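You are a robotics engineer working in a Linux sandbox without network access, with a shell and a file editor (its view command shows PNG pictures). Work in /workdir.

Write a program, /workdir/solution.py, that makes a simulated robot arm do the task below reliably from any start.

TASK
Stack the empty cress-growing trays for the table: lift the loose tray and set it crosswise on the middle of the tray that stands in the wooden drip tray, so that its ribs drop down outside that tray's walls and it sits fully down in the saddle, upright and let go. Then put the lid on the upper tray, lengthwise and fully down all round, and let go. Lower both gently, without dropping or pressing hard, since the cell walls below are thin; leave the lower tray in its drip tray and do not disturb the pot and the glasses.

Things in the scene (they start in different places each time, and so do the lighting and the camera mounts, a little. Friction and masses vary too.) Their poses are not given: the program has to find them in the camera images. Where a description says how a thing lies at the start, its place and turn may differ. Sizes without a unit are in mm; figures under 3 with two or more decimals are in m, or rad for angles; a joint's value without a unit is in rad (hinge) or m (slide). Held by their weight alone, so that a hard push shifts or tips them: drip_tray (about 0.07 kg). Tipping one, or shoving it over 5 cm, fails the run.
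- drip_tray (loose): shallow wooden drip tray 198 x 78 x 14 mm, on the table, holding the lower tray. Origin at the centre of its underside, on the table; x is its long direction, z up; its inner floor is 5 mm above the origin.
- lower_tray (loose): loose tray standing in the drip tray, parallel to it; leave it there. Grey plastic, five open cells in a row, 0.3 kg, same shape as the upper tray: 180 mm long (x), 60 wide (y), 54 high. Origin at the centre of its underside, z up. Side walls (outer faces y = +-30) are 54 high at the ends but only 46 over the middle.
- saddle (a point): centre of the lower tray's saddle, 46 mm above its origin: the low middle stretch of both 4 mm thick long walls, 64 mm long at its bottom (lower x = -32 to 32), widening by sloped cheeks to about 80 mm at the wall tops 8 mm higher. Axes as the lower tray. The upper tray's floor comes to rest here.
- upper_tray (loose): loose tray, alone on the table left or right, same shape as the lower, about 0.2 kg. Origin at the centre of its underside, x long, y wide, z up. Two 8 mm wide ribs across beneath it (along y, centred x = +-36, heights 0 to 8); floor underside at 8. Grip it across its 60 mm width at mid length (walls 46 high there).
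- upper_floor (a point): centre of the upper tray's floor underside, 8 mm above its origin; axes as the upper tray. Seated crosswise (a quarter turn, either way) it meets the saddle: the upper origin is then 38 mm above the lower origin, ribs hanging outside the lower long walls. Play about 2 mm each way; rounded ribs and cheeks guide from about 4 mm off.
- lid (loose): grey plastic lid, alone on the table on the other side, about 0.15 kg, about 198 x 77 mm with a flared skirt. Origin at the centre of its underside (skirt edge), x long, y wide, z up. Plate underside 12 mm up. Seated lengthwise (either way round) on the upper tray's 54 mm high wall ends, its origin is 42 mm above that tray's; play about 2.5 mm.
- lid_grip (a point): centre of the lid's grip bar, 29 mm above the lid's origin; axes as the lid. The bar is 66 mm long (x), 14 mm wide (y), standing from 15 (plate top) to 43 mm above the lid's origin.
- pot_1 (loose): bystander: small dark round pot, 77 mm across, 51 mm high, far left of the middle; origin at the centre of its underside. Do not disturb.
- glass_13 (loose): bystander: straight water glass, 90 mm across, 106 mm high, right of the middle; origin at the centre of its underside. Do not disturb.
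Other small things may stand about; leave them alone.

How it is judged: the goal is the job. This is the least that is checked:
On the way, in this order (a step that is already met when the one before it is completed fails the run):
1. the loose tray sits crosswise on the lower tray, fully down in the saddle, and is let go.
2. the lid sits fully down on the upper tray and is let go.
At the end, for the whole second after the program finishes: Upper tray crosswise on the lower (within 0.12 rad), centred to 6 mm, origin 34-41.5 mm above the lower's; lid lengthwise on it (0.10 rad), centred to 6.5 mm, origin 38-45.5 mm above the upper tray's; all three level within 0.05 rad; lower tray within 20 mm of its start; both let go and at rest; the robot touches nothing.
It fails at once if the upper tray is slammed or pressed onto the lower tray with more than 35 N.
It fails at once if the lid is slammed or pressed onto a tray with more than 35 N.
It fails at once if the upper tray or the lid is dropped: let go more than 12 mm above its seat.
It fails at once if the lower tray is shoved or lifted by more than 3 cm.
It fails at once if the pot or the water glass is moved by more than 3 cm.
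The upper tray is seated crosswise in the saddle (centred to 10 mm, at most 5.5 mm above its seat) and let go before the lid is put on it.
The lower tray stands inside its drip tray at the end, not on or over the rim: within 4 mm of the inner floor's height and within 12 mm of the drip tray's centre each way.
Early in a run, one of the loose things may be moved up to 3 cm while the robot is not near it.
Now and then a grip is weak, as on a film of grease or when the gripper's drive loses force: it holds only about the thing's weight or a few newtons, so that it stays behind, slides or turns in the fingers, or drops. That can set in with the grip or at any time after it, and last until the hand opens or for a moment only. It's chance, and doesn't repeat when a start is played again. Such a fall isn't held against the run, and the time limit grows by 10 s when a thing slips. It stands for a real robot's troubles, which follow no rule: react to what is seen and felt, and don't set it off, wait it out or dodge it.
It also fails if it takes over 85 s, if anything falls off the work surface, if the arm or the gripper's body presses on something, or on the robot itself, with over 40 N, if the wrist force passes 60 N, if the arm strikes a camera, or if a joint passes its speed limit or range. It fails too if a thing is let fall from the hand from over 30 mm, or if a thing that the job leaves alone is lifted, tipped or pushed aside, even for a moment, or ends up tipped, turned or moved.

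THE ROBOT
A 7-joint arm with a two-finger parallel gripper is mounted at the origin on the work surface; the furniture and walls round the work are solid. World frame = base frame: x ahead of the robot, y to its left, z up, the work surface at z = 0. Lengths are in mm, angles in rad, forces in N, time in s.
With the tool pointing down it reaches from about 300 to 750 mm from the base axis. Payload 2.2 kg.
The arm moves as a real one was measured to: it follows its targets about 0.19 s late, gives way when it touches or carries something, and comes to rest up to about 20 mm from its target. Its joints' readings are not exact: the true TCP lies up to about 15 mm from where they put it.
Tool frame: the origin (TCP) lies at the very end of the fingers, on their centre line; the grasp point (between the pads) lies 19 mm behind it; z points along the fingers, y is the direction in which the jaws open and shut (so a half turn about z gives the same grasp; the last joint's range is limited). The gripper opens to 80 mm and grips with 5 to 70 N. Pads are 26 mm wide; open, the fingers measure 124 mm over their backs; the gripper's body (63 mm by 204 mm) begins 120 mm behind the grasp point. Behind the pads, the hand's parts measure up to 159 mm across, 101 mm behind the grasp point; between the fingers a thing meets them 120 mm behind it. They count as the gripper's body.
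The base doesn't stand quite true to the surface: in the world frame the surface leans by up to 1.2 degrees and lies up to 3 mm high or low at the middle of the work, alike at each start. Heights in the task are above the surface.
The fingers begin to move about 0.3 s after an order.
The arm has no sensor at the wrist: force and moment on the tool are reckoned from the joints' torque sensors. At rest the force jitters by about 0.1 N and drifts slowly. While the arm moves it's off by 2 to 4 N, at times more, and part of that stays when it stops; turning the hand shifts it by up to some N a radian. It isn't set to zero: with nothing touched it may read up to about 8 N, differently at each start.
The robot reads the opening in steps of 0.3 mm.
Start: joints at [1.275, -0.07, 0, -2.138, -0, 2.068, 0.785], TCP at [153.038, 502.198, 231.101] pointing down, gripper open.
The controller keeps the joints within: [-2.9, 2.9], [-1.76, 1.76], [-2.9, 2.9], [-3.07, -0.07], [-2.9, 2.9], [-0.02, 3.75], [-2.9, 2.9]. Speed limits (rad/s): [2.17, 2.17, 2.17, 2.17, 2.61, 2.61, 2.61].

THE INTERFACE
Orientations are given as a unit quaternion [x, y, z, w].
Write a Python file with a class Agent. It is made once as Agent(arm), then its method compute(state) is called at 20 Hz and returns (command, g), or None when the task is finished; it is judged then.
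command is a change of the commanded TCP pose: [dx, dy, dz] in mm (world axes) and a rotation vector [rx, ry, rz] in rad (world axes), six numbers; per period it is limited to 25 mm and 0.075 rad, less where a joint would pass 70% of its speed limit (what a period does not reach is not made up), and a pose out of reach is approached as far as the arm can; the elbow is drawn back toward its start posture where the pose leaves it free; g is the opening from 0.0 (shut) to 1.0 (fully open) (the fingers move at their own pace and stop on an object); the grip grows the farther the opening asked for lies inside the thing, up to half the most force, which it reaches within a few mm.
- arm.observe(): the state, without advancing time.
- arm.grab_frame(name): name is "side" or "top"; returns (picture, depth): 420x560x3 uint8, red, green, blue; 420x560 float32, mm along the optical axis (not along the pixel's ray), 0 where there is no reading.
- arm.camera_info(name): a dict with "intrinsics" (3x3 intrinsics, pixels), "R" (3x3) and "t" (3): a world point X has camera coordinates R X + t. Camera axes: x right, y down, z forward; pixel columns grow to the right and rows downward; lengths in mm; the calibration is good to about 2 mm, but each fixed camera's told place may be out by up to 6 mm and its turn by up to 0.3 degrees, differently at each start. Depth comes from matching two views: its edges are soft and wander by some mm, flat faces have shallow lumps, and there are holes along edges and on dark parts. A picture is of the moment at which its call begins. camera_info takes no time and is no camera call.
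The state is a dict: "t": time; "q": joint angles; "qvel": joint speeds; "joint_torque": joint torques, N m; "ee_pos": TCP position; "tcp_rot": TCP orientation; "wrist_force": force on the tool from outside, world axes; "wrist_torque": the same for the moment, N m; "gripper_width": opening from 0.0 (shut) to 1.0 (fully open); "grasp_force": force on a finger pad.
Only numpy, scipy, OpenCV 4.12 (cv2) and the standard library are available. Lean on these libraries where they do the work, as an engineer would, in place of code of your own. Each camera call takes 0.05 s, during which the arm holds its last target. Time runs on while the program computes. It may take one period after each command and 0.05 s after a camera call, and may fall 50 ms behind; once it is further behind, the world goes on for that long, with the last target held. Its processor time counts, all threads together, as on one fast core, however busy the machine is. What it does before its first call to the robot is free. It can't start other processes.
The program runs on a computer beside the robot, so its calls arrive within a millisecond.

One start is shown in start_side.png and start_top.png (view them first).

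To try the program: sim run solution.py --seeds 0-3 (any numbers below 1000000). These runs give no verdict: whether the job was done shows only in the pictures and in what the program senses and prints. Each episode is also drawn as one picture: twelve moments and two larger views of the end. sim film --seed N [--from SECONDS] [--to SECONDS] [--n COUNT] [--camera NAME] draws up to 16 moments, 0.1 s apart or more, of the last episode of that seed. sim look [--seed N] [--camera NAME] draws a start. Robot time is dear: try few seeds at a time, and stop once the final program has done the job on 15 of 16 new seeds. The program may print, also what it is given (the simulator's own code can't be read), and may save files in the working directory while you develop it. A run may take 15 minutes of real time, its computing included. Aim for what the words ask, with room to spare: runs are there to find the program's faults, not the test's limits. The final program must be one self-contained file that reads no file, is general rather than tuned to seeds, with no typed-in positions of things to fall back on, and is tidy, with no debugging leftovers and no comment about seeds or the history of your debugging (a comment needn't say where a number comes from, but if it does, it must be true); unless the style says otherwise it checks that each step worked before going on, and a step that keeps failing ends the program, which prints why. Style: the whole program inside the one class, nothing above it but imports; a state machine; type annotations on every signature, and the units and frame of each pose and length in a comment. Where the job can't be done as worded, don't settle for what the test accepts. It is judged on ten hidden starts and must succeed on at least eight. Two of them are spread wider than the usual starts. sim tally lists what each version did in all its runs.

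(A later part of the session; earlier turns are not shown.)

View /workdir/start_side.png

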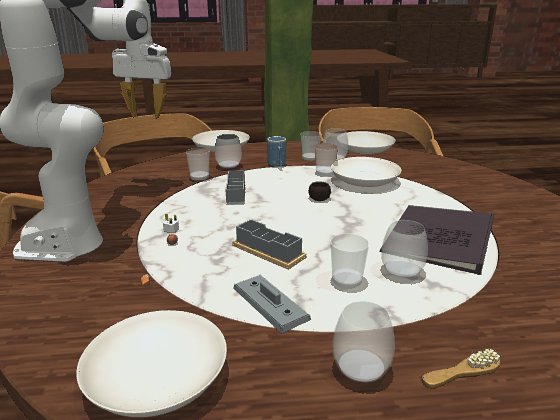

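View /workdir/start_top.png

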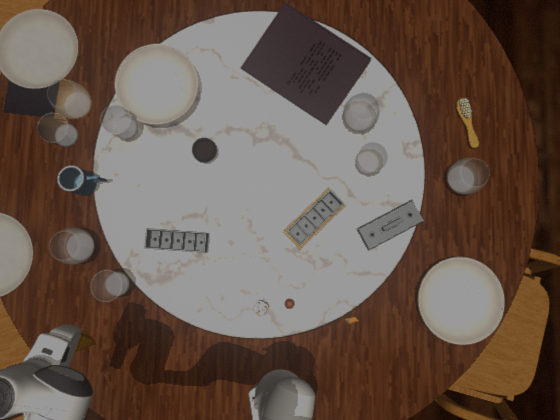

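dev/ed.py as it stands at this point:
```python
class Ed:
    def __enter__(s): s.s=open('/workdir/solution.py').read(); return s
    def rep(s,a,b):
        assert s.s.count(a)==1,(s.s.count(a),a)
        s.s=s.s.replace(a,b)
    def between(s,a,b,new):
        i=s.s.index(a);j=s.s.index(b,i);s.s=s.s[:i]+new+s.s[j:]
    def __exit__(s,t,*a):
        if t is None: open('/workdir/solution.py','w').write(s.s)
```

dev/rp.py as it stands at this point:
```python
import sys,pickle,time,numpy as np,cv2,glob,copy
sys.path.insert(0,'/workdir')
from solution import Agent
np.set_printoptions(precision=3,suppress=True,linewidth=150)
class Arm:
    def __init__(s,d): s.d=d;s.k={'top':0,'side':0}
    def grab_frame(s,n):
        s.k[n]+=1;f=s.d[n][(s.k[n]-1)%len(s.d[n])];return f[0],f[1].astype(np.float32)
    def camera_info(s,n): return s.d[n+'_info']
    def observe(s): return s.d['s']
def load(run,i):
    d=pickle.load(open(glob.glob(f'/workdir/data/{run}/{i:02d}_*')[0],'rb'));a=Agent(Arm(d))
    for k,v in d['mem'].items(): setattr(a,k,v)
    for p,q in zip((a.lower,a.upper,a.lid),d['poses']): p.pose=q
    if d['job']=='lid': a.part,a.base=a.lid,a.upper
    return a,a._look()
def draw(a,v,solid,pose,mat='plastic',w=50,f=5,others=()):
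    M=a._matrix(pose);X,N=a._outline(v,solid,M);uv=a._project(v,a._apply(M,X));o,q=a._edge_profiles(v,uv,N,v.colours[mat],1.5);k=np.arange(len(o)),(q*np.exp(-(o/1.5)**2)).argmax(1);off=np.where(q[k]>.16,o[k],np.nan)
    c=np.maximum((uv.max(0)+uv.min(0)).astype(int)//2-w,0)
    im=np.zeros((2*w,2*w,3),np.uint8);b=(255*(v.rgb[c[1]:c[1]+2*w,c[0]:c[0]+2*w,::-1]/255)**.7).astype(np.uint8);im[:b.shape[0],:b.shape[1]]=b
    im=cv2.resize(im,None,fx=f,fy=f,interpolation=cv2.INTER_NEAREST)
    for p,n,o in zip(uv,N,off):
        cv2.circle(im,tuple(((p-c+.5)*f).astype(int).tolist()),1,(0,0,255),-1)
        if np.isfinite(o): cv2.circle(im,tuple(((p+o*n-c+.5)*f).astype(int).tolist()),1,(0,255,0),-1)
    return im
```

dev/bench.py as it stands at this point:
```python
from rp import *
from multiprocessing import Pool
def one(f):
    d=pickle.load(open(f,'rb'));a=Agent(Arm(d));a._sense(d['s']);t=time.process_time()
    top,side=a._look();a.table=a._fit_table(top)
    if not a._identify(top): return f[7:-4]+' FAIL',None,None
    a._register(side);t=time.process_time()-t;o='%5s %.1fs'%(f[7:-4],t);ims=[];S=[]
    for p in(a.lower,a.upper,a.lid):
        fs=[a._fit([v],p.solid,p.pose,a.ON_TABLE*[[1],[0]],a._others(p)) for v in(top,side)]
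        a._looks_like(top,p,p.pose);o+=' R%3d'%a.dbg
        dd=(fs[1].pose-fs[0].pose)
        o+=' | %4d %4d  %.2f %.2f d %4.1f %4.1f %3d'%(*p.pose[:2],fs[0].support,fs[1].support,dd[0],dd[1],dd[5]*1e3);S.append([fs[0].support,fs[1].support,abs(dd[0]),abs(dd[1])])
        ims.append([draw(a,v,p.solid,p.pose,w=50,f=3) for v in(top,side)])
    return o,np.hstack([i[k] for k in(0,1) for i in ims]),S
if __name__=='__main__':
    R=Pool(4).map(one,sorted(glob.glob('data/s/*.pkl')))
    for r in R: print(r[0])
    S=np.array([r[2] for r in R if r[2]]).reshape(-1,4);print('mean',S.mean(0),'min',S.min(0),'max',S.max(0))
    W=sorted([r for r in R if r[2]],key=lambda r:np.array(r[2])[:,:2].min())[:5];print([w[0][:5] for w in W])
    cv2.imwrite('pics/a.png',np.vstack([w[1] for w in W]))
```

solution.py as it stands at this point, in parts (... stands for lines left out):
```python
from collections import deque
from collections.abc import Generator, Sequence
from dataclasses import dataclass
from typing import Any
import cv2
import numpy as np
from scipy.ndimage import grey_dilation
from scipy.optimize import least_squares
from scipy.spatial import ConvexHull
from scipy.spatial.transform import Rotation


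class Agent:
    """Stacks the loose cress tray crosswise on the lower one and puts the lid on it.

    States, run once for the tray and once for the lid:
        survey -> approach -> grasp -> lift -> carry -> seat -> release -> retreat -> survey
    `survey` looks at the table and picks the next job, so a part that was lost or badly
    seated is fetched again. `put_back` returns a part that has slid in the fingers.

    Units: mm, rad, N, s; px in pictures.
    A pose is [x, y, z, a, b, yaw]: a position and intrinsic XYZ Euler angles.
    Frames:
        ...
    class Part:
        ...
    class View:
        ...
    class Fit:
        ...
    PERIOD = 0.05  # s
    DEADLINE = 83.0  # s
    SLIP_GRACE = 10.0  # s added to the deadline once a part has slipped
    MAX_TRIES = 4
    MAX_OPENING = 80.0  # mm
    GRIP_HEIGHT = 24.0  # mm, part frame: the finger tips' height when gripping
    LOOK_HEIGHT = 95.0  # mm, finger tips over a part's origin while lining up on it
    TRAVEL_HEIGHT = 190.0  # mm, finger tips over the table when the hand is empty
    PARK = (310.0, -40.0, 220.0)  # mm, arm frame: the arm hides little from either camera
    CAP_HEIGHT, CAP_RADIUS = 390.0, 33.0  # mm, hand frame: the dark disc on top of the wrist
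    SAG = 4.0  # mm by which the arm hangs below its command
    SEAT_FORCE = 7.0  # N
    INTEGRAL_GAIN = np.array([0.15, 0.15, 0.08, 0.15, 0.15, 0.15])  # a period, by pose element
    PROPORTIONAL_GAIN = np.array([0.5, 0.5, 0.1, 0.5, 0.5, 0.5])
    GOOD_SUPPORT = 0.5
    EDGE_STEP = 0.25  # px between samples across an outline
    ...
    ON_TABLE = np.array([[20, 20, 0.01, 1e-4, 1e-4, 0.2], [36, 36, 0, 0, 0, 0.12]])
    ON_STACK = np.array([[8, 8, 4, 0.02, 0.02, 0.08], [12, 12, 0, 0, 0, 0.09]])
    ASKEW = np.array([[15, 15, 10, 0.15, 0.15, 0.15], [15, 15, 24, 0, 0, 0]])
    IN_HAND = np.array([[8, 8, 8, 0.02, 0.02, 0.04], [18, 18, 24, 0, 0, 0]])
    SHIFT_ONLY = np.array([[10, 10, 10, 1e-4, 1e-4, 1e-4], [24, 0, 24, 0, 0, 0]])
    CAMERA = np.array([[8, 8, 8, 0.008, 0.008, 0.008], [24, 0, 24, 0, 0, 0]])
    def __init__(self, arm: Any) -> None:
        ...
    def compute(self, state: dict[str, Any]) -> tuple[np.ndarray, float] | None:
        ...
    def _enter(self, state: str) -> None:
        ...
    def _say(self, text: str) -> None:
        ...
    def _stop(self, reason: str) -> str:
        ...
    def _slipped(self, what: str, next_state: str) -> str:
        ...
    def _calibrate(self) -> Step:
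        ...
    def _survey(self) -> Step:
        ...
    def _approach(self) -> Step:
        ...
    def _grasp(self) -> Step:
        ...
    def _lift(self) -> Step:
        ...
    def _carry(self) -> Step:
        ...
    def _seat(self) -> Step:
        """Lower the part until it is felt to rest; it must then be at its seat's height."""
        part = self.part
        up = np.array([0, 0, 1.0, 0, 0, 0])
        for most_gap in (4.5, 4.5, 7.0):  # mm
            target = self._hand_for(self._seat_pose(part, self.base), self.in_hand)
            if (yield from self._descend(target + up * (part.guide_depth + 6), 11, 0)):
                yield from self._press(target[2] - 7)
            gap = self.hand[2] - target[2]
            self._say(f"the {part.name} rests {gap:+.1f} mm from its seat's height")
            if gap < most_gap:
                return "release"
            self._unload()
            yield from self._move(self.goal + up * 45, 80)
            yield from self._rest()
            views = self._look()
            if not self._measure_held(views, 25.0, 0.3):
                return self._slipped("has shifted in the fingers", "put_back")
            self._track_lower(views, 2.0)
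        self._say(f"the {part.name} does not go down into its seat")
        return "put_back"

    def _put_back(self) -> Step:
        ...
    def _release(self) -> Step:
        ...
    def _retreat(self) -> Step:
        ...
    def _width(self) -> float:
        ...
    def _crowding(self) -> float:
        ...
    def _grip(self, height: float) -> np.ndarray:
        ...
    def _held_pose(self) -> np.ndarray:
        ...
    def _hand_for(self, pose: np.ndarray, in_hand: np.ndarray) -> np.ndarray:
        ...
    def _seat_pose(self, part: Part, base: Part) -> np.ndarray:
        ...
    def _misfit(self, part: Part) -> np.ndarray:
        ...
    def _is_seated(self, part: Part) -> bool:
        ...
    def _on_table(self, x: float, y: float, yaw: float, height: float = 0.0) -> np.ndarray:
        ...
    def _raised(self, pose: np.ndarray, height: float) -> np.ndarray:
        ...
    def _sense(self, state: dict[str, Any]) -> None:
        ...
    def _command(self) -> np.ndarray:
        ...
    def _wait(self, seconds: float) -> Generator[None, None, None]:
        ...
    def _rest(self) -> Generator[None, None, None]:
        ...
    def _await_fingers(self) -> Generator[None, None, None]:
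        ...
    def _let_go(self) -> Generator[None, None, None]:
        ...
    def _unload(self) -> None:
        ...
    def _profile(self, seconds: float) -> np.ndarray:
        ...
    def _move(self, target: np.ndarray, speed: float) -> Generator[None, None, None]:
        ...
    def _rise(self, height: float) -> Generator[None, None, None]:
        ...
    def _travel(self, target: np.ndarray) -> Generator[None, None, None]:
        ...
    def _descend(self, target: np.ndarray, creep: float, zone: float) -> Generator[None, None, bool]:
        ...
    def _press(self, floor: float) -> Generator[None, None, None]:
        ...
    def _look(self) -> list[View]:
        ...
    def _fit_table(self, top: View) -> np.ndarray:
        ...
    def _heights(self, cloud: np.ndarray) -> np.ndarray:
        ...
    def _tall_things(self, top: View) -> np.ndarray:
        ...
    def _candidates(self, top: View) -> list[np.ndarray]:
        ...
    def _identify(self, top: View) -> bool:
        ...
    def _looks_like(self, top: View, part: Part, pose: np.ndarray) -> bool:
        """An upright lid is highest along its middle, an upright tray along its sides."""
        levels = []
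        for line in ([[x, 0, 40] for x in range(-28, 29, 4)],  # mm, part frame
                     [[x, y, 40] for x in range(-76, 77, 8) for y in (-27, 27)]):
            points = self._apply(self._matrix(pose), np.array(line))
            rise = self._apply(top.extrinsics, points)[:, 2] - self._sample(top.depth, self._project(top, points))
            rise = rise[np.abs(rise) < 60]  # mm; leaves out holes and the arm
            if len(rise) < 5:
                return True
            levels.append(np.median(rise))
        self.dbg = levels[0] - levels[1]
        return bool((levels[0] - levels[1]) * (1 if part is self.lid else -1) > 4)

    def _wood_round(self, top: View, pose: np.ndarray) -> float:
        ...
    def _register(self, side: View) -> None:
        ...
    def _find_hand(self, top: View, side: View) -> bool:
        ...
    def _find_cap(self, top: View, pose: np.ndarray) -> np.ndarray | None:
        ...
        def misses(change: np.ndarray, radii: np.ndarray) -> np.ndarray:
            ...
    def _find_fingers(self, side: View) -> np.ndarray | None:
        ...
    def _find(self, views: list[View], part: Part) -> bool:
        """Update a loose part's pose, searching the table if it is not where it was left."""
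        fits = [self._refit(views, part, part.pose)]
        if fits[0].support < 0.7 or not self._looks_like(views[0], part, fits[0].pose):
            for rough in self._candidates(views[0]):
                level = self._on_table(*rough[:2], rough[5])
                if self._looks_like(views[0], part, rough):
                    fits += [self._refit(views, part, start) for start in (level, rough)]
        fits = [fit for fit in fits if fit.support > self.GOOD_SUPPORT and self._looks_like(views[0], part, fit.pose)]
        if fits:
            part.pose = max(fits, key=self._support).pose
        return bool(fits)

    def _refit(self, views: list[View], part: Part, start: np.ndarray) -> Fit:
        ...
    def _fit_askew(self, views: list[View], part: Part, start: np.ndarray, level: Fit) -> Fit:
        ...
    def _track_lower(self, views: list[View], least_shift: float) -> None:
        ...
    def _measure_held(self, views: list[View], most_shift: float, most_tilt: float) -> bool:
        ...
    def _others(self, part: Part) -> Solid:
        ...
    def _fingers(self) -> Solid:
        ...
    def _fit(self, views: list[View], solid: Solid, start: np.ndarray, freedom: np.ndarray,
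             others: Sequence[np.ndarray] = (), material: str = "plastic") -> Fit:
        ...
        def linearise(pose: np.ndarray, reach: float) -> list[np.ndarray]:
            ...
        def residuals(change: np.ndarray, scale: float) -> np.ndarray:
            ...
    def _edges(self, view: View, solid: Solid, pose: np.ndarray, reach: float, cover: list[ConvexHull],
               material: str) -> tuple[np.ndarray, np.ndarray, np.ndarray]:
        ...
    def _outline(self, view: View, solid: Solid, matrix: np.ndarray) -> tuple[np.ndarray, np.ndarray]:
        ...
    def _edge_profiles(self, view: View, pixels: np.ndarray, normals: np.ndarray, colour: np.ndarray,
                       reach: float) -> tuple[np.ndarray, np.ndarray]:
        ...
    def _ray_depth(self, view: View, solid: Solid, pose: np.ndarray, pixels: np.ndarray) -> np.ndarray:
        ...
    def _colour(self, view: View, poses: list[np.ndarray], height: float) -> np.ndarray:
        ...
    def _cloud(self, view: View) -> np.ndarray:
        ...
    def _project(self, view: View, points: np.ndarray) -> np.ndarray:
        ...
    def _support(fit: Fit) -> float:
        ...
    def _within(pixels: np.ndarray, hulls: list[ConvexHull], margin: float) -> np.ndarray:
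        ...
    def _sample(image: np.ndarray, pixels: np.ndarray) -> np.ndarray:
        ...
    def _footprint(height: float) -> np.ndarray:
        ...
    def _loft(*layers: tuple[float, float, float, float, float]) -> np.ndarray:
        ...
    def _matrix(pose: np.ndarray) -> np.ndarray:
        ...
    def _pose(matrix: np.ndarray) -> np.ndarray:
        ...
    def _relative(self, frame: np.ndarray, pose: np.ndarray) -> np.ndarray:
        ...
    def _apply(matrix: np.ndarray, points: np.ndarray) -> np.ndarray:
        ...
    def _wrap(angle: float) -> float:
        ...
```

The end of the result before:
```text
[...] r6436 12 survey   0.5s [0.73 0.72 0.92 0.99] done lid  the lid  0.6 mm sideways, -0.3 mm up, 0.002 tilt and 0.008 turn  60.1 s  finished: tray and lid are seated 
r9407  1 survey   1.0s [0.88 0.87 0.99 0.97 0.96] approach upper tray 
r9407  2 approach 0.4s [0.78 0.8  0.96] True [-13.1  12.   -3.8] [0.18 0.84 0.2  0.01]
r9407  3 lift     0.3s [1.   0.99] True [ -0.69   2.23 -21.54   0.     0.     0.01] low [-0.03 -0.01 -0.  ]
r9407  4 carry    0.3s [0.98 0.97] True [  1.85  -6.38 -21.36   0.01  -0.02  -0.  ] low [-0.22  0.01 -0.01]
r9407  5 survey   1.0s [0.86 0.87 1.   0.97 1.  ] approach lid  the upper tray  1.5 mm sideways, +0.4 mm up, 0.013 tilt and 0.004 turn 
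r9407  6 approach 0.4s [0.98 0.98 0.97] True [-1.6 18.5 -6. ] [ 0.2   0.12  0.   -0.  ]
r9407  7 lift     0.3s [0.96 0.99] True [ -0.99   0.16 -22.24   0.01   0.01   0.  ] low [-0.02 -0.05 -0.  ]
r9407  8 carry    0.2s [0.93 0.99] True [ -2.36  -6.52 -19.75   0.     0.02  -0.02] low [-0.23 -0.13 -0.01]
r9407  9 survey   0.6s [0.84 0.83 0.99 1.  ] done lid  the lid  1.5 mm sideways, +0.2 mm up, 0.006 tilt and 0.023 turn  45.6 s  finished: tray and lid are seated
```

```bash
cd /workdir/dev; python3 - <<'E'
from ed import Ed
with Ed() as e:
    e.rep("""        self.dbg = levels[0] - levels[1]
        return bool((levels[0] - levels[1]) * (1 if part is self.lid else -1) > 4)""","""        ridge = levels[0] - levels[1]  # mm
        return bool(ridge > 12 if part is self.lid else ridge < 0)""")
    e.rep("self._track_lower(views, 2.0)","self._track_lower(views, 3.0)")
    e.rep("if fits[0].support < 0.7 or","if fits[0].support < 0.62 or")
E
cd ..; sed -i "s/;o+=' R%3d'%a.dbg//" dev/bench.py; python3 dev/mk.py; rm -rf data/r350 data/r4393 data/r5352; cat > dev/go.sh <<'E'
sim run dev/wrap.py --seeds $1 | grep -v -e '-> approach' -e '-> release' -e '-> seat' -e drawn -e printed | sed 's/(forces smoothed.*limit)//'
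E
sh dev/go.sh 7,8,9,20,25,31
```

```text
seed 7: ran (46.53 s, 1.97 s of it while the program computed)
  peaks : {'wrist_N': 7.84, 'joint_speed': 0.63}
    /workdir/data/r350/
      8.3 -> grasp bias [-7.6  6.4 -1.4] part [503.16 283.35  -0.21  -0.01  -0.     1.33] low [650.81 -34.94   2.49]
       gf 11.5 35.0 57.5
         held 3 True in_hand [ -0.353  -0.292 -21.605   0.004  -0.001   0.006] sup 1.00
         held 4 True in_hand [  6.718  -1.028 -21.044   0.002  -0.005   0.012] sup 0.95
     20.8 s  the upper tray rests +0.7 mm from its seat's height
     25.0 s  the upper tray is off its seat by 1.7 mm sideways, -0.1 mm up, 0.010 rad of tilt and 0.006 rad of turn
      27.9 -> grasp bias [ 3.1 10.2 -1.1] part [ 392.53 -312.13    6.74   -0.01   -0.      3.09] low [650.81 -34.99   2.49]
         held 7 True in_hand [ -0.057  -0.985 -22.064   0.009   0.001  -3.133] sup 0.96
         held 8 True in_hand [ -3.051   5.233 -19.749   0.006  -0.008  -3.134] sup 0.99
     40.8 s  the lid rests -5.6 mm from its seat's height
     44.9 s  the lid is off its seat by 1.0 mm sideways, +0.4 mm up, 0.006 rad of tilt and 0.002 rad of turn
     44.9 s  finished: tray and lid are seated
seed 8: ran (55.78 s, 2.62 s of it while the program computed)
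  peaks : {'wrist_N': 6.98, 'joint_speed': 0.57}
    /workdir/data/r5352/
      7.7 -> grasp bias [-1.5  9.   2. ] part [ 498.42 -214.35    8.57   -0.01    0.      0.27] low [443.22  26.47   0.3 ]
       gf 10.91 35.0 57.8
       gf 11.26 17.4 58.4
       gf 11.76 0.0 49.2
     11.8 s  the upper tray has left the fingers
      17.4 -> grasp bias [-1.8  9.   2.4] part [ 497.11 -205.92    8.46   -0.01    0.      0.27] low [443.21  26.49   0.3 ]
       gf 20.61 35.0 57.5
         held 5 True in_hand [  0.266  -0.863 -22.226  -0.013   0.      0.004] sup 0.92
         held 6 True in_hand [  3.758  -6.212 -19.757  -0.006   0.001   0.017] sup 0.86
     30.4 s  the upper tray rests +2.3 mm from its seat's height
     34.9 s  the upper tray is off its seat by 2.7 mm sideways, +0.7 mm up, 0.011 rad of tilt and 0.014 rad of turn
      38.1 -> grasp bias [-8.3  1.9  3.5] part [480.44 236.23   3.04  -0.01   0.     2.62] low [442.95  26.58   0.3 ]
         held 9 True in_hand [  0.386   0.54  -21.618   0.001   0.003  -3.14 ] sup 0.91
         held 10 True in_hand [ -3.612   3.2   -21.137   0.004  -0.002   3.139] sup 1.00
     49.7 s  the lid rests +0.6 mm from its seat's height
     54.0 s  the lid is off its seat by 1.4 mm sideways, +0.1 mm up, 0.006 rad of tilt and 0.012 rad of turn
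     54.0 s  finished: tray and lid are seated
seed 9: ran (83.39 s, 4.44 s of it while the program computed)
  peaks : {'wrist_N': 6.96, 'joint_speed': 0.6}
    /workdir/data/r4393/
      7.6 -> grasp bias [ 5.   9.9 -5.6] part [ 303.31 -271.72    1.56   -0.01    0.      0.05] low [598.28  47.03   0.2 ]
       gf 10.77 35.0 57.5
         held 3 True in_hand [  0.436  -1.004 -22.263  -0.009  -0.003  -0.005] sup 0.83
         held 4 True in_hand [ -2.993  -2.604 -21.809  -0.01    0.005   0.001] sup 0.54
     21.3 s  the upper tray rests +0.3 mm from its seat's height
     26.3 s  the upper tray is off its seat by 2.0 mm sideways, -1.7 mm up, 0.076 rad of tilt and 0.004 rad of turn
      29.0 -> grasp bias [ 2.8  9.3 -3.6] part [600.54  48.09  38.68   0.01  -0.07  -1.37] low [598.33  47.04   0.2 ]
       gf 32.21 8.9 59.0
       gf 32.81 31.3 57.2
         held 7 True in_hand [ -0.392  -3.196 -27.734   0.      0.001  -0.001] sup 0.65
         held 8 True in_hand [ -1.884  -1.255 -31.313  -0.001   0.001   0.001] sup 0.87
     39.6 s  the upper tray rests +2.4 mm from its seat's height
     44.6 s  the upper tray is off its seat by 1.0 mm sideways, -1.1 mm up, 0.070 rad of tilt and 0.001 rad of turn
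      47.1 -> grasp bias [ 2.7  9.8 -4.2] part [599.73  47.51  39.32   0.    -0.07  -1.37] low [598.37  47.02   0.2 ]
         held 11 True in_hand [ -0.557  -1.664 -22.379   0.001   0.001   0.002] sup 0.67
         held 12 True in_hand [ -1.967  -0.932 -20.645   0.      0.002   0.008] sup 0.87
     58.1 s  the upper tray rests +1.4 mm from its seat's height
     63.2 s  the upper tray is off its seat by 1.5 mm sideways, -1.3 mm up, 0.074 rad of tilt and 0.003 rad of turn
      65.8 -> grasp bias [ 2.9 10.  -6.4] part [600.16  47.83  39.01   0.01  -0.07  -1.37] low [598.36  47.03   0.21]
         held 15 True in_hand [ -0.455  -1.81  -22.5     0.001  -0.      0.002] sup 0.64
         held 16 True in_hand [ -3.447  -1.564 -21.681   0.007   0.027   0.021] sup 0.56
     76.6 s  the upper tray rests +2.1 mm from its seat's height
     81.6 s  the upper tray is off its seat by 2.7 mm sideways, -1.3 mm up, 0.074 rad of tilt and 0.005 rad of turn
     81.6 s  giving up: the upper tray is not seated after 4 tries
seed 20: ran (45.82 s, 2.07 s of it while the program computed)
  peaks : {'wrist_N': 7.91, 'joint_speed': 0.63}
    /workdir/data/r7523/
      8.1 -> grasp bias [-2.8  7.4  5.5] part [ 450.   -282.85   13.57   -0.02    0.      1.15] low [593.3  -88.93   0.1 ]
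       gf 11.34 35.0 57.5
         held 3 True in_hand [ -2.002  -1.926 -20.953   0.005   0.009   0.002] sup 0.80
         held 4 True in_hand [ -1.022   3.923 -22.176   0.002   0.009  -0.007] sup 0.91
     20.2 s  the upper tray rests +0.5 mm from its seat's height
     24.3 s  the upper tray is off its seat by 1.8 mm sideways, -0.0 mm up, 0.009 rad of tilt and 0.009 rad of turn
      27.5 -> grasp bias [-10.2  -4.2   9.9] part [423.06 283.93   4.56  -0.02   0.     1.78] low [593.47 -88.88   0.1 ]
         held 7 True in_hand [  0.955   0.92  -21.652   0.001  -0.006  -0.   ] sup 0.98
         held 8 True in_hand [  8.795  -4.324 -21.537  -0.001  -0.013  -0.001] sup 0.99
     40.3 s  the lid rests -0.5 mm from its seat's height
     44.2 s  the lid is off its seat by 3.6 mm sideways, -3.2 mm up, 0.005 rad of tilt and 0.005 rad of turn
     44.2 s  finished: tray and lid are seated
seed 25: ran (44.58 s, 1.82 s of it while the program computed)
  peaks : {'wrist_N': 6.67, 'joint_speed': 0.66}
    /workdir/data/r8295/
      7.5 -> grasp bias [-7.2  9.8  0.3] part [ 485.19 -202.92    6.71   -0.01    0.      0.68] low [543.05   0.93   0.04]
       gf 10.7 35.0 57.8
         held 3 True in_hand [ -0.554  -1.489 -21.307  -0.008   0.003  -0.004] sup 0.90
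         held 4 True in_hand [  0.273   4.218 -22.308  -0.01    0.      0.003] sup 0.82
     19.6 s  the upper tray rests -0.0 mm from its seat's height
     23.5 s  the upper tray is off its seat by 2.7 mm sideways, -1.0 mm up, 0.017 rad of tilt and 0.002 rad of turn
      26.7 -> grasp bias [-12.8  -3.3   2.1] part [327.93 293.57   0.37  -0.01   0.     0.93] low [543.01   1.06   0.03]
         held 7 True in_hand [  0.666   0.891 -21.325   0.002  -0.001   0.   ] sup 0.90
         held 8 True in_hand [ 12.268  -2.521 -23.469   0.001  -0.007   0.005] sup 0.96
     39.2 s  the lid rests -1.5 mm from its seat's height
     43.0 s  the lid is off its seat by 2.5 mm sideways, -0.7 mm up, 0.008 rad of tilt and 0.001 rad of turn
     43.0 s  finished: tray and lid are seated
seed 31: ran (84.32 s, 4.02 s of it while the program computed)
  peaks : {'wrist_N': 8.01, 'joint_speed': 0.62}
    /workdir/data/r3985/
      8.9 -> grasp bias [-3.2  5.   9.1] part [570.07 359.43   3.98  -0.01  -0.     1.69] low [ 563.98 -158.36    2.87]
       gf 12.28 35.0 57.8
         held 3 True in_hand [ -0.3     0.37  -18.88   -0.004  -0.005   0.004] sup 0.92
         held 4 True in_hand [  1.864  -4.743 -19.877  -0.003  -0.004   0.013] sup 0.96
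     21.2 s  the upper tray rests +10.5 mm from its seat's height
         held 5 True in_hand [  6.629  -3.667 -22.935  -0.004  -0.002   0.011] sup 0.92
     26.7 s  the upper tray rests +0.4 mm from its seat's height
     30.7 s  the upper tray is off its seat by 3.4 mm sideways, -3.8 mm up, 0.095 rad of tilt and 0.012 rad of turn
      33.4 -> grasp bias [ 4.2 14.4  4. ] part [ 567.32 -159.78   50.25   -0.05   -0.08    1.29] low [ 563.87 -158.54    2.87]
         held 8 True in_hand [  0.511   1.007 -17.924   0.001  -0.002  -0.005] sup 0.81
         held 9 True in_hand [  2.112   2.454 -18.751   0.081  -0.017  -0.002] sup 0.65
     44.5 s  the upper tray rests +1.1 mm from its seat's height
     48.6 s  the upper tray is off its seat by 4.0 mm sideways, -4.1 mm up, 0.099 rad of tilt and 0.004 rad of turn
      51.1 -> grasp bias [ 4.2 14.5  3.6] part [ 567.37 -161.34   50.34   -0.07   -0.08    1.3 ] low [ 563.89 -158.54    2.87]
         held 12 True in_hand [  0.655   1.137 -16.577   0.001  -0.004  -0.003] sup 0.84
         held 13 True in_hand [  2.278   2.262 -18.673   0.081  -0.031  -0.002] sup 0.64
     62.1 s  the upper tray rests +1.3 mm from its seat's height
     66.2 s  the upper tray is off its seat by 2.5 mm sideways, -1.8 mm up, 0.045 rad of tilt and 0.010 rad of turn
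      69.5 -> grasp bias [ 6.9 15.3  2.1] part [ 478.89 -305.89   10.48   -0.01   -0.      2.95] low [ 563.9  -158.54    2.87]
         held 16 True in_hand [  0.046  -2.307 -21.689   0.017   0.003  -3.137] sup 0.97
         held 17 True in_hand [ -5.351   1.768 -18.616   0.011  -0.019  -3.142] sup 0.99
     81.5 s  the lid rests +2.6 mm from its seat's height
     83.0 s  giving up: out of time in state 'release'
6 run
```

```bash
cd /workdir; cat > dev/d9.py <<'E'
from rp import *
cols=[]
for spec in sys.argv[1:]:
    run,i,n=spec.split(':');a,v=load(run,int(i));p=getattr(a,n)
    if a.holding: a._measure_held(v,25,.3)
    else: a._find_hand(*v);a._find(v,p)
    print(spec,p.pose,a._misfit(p));cols.append(np.vstack([draw(a,x,p.solid,p.pose,w=42,f=7) for x in v]))
cv2.imwrite('pics/a.png',np.hstack(cols))
E
python3 dev/d9.py r4393:4:upper r4393:5:upper r3985:6:upper; cp pics/a.png pics/b.png; python3 dev/d9.py r3985:4:upper r3985:5:upper r7523:9:lid
```

View /workdir/pics/b.png

View /workdir/pics/a.png

```text
r4393:4:upper [592.781  50.031 126.74   -0.005  -0.001  -1.354] [ 5.74  86.047  0.007  0.012]
r4393:5:upper [600.249  47.936  39.001   0.016  -0.071  -1.368] [ 2.01  -1.709  0.076  0.004]
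r3985:6:upper [ 566.885 -159.711   48.529   -0.057   -0.084    1.285] [ 3.423 -3.777  0.095  0.01 ]
r3985:4:upper [ 567.133 -158.055  135.581   -0.012    0.033    1.303] [ 3.509 83.286  0.035  0.004]
r3985:5:upper [ 564.99  -150.961  104.347   -0.      -0.012    1.301] [ 6.599 52.13   0.014  0.002]
r7523:9:lid [597.925 -90.587  91.893  -0.016  -0.002   1.682] [ 3.514 -3.249  0.005  0.004]
```

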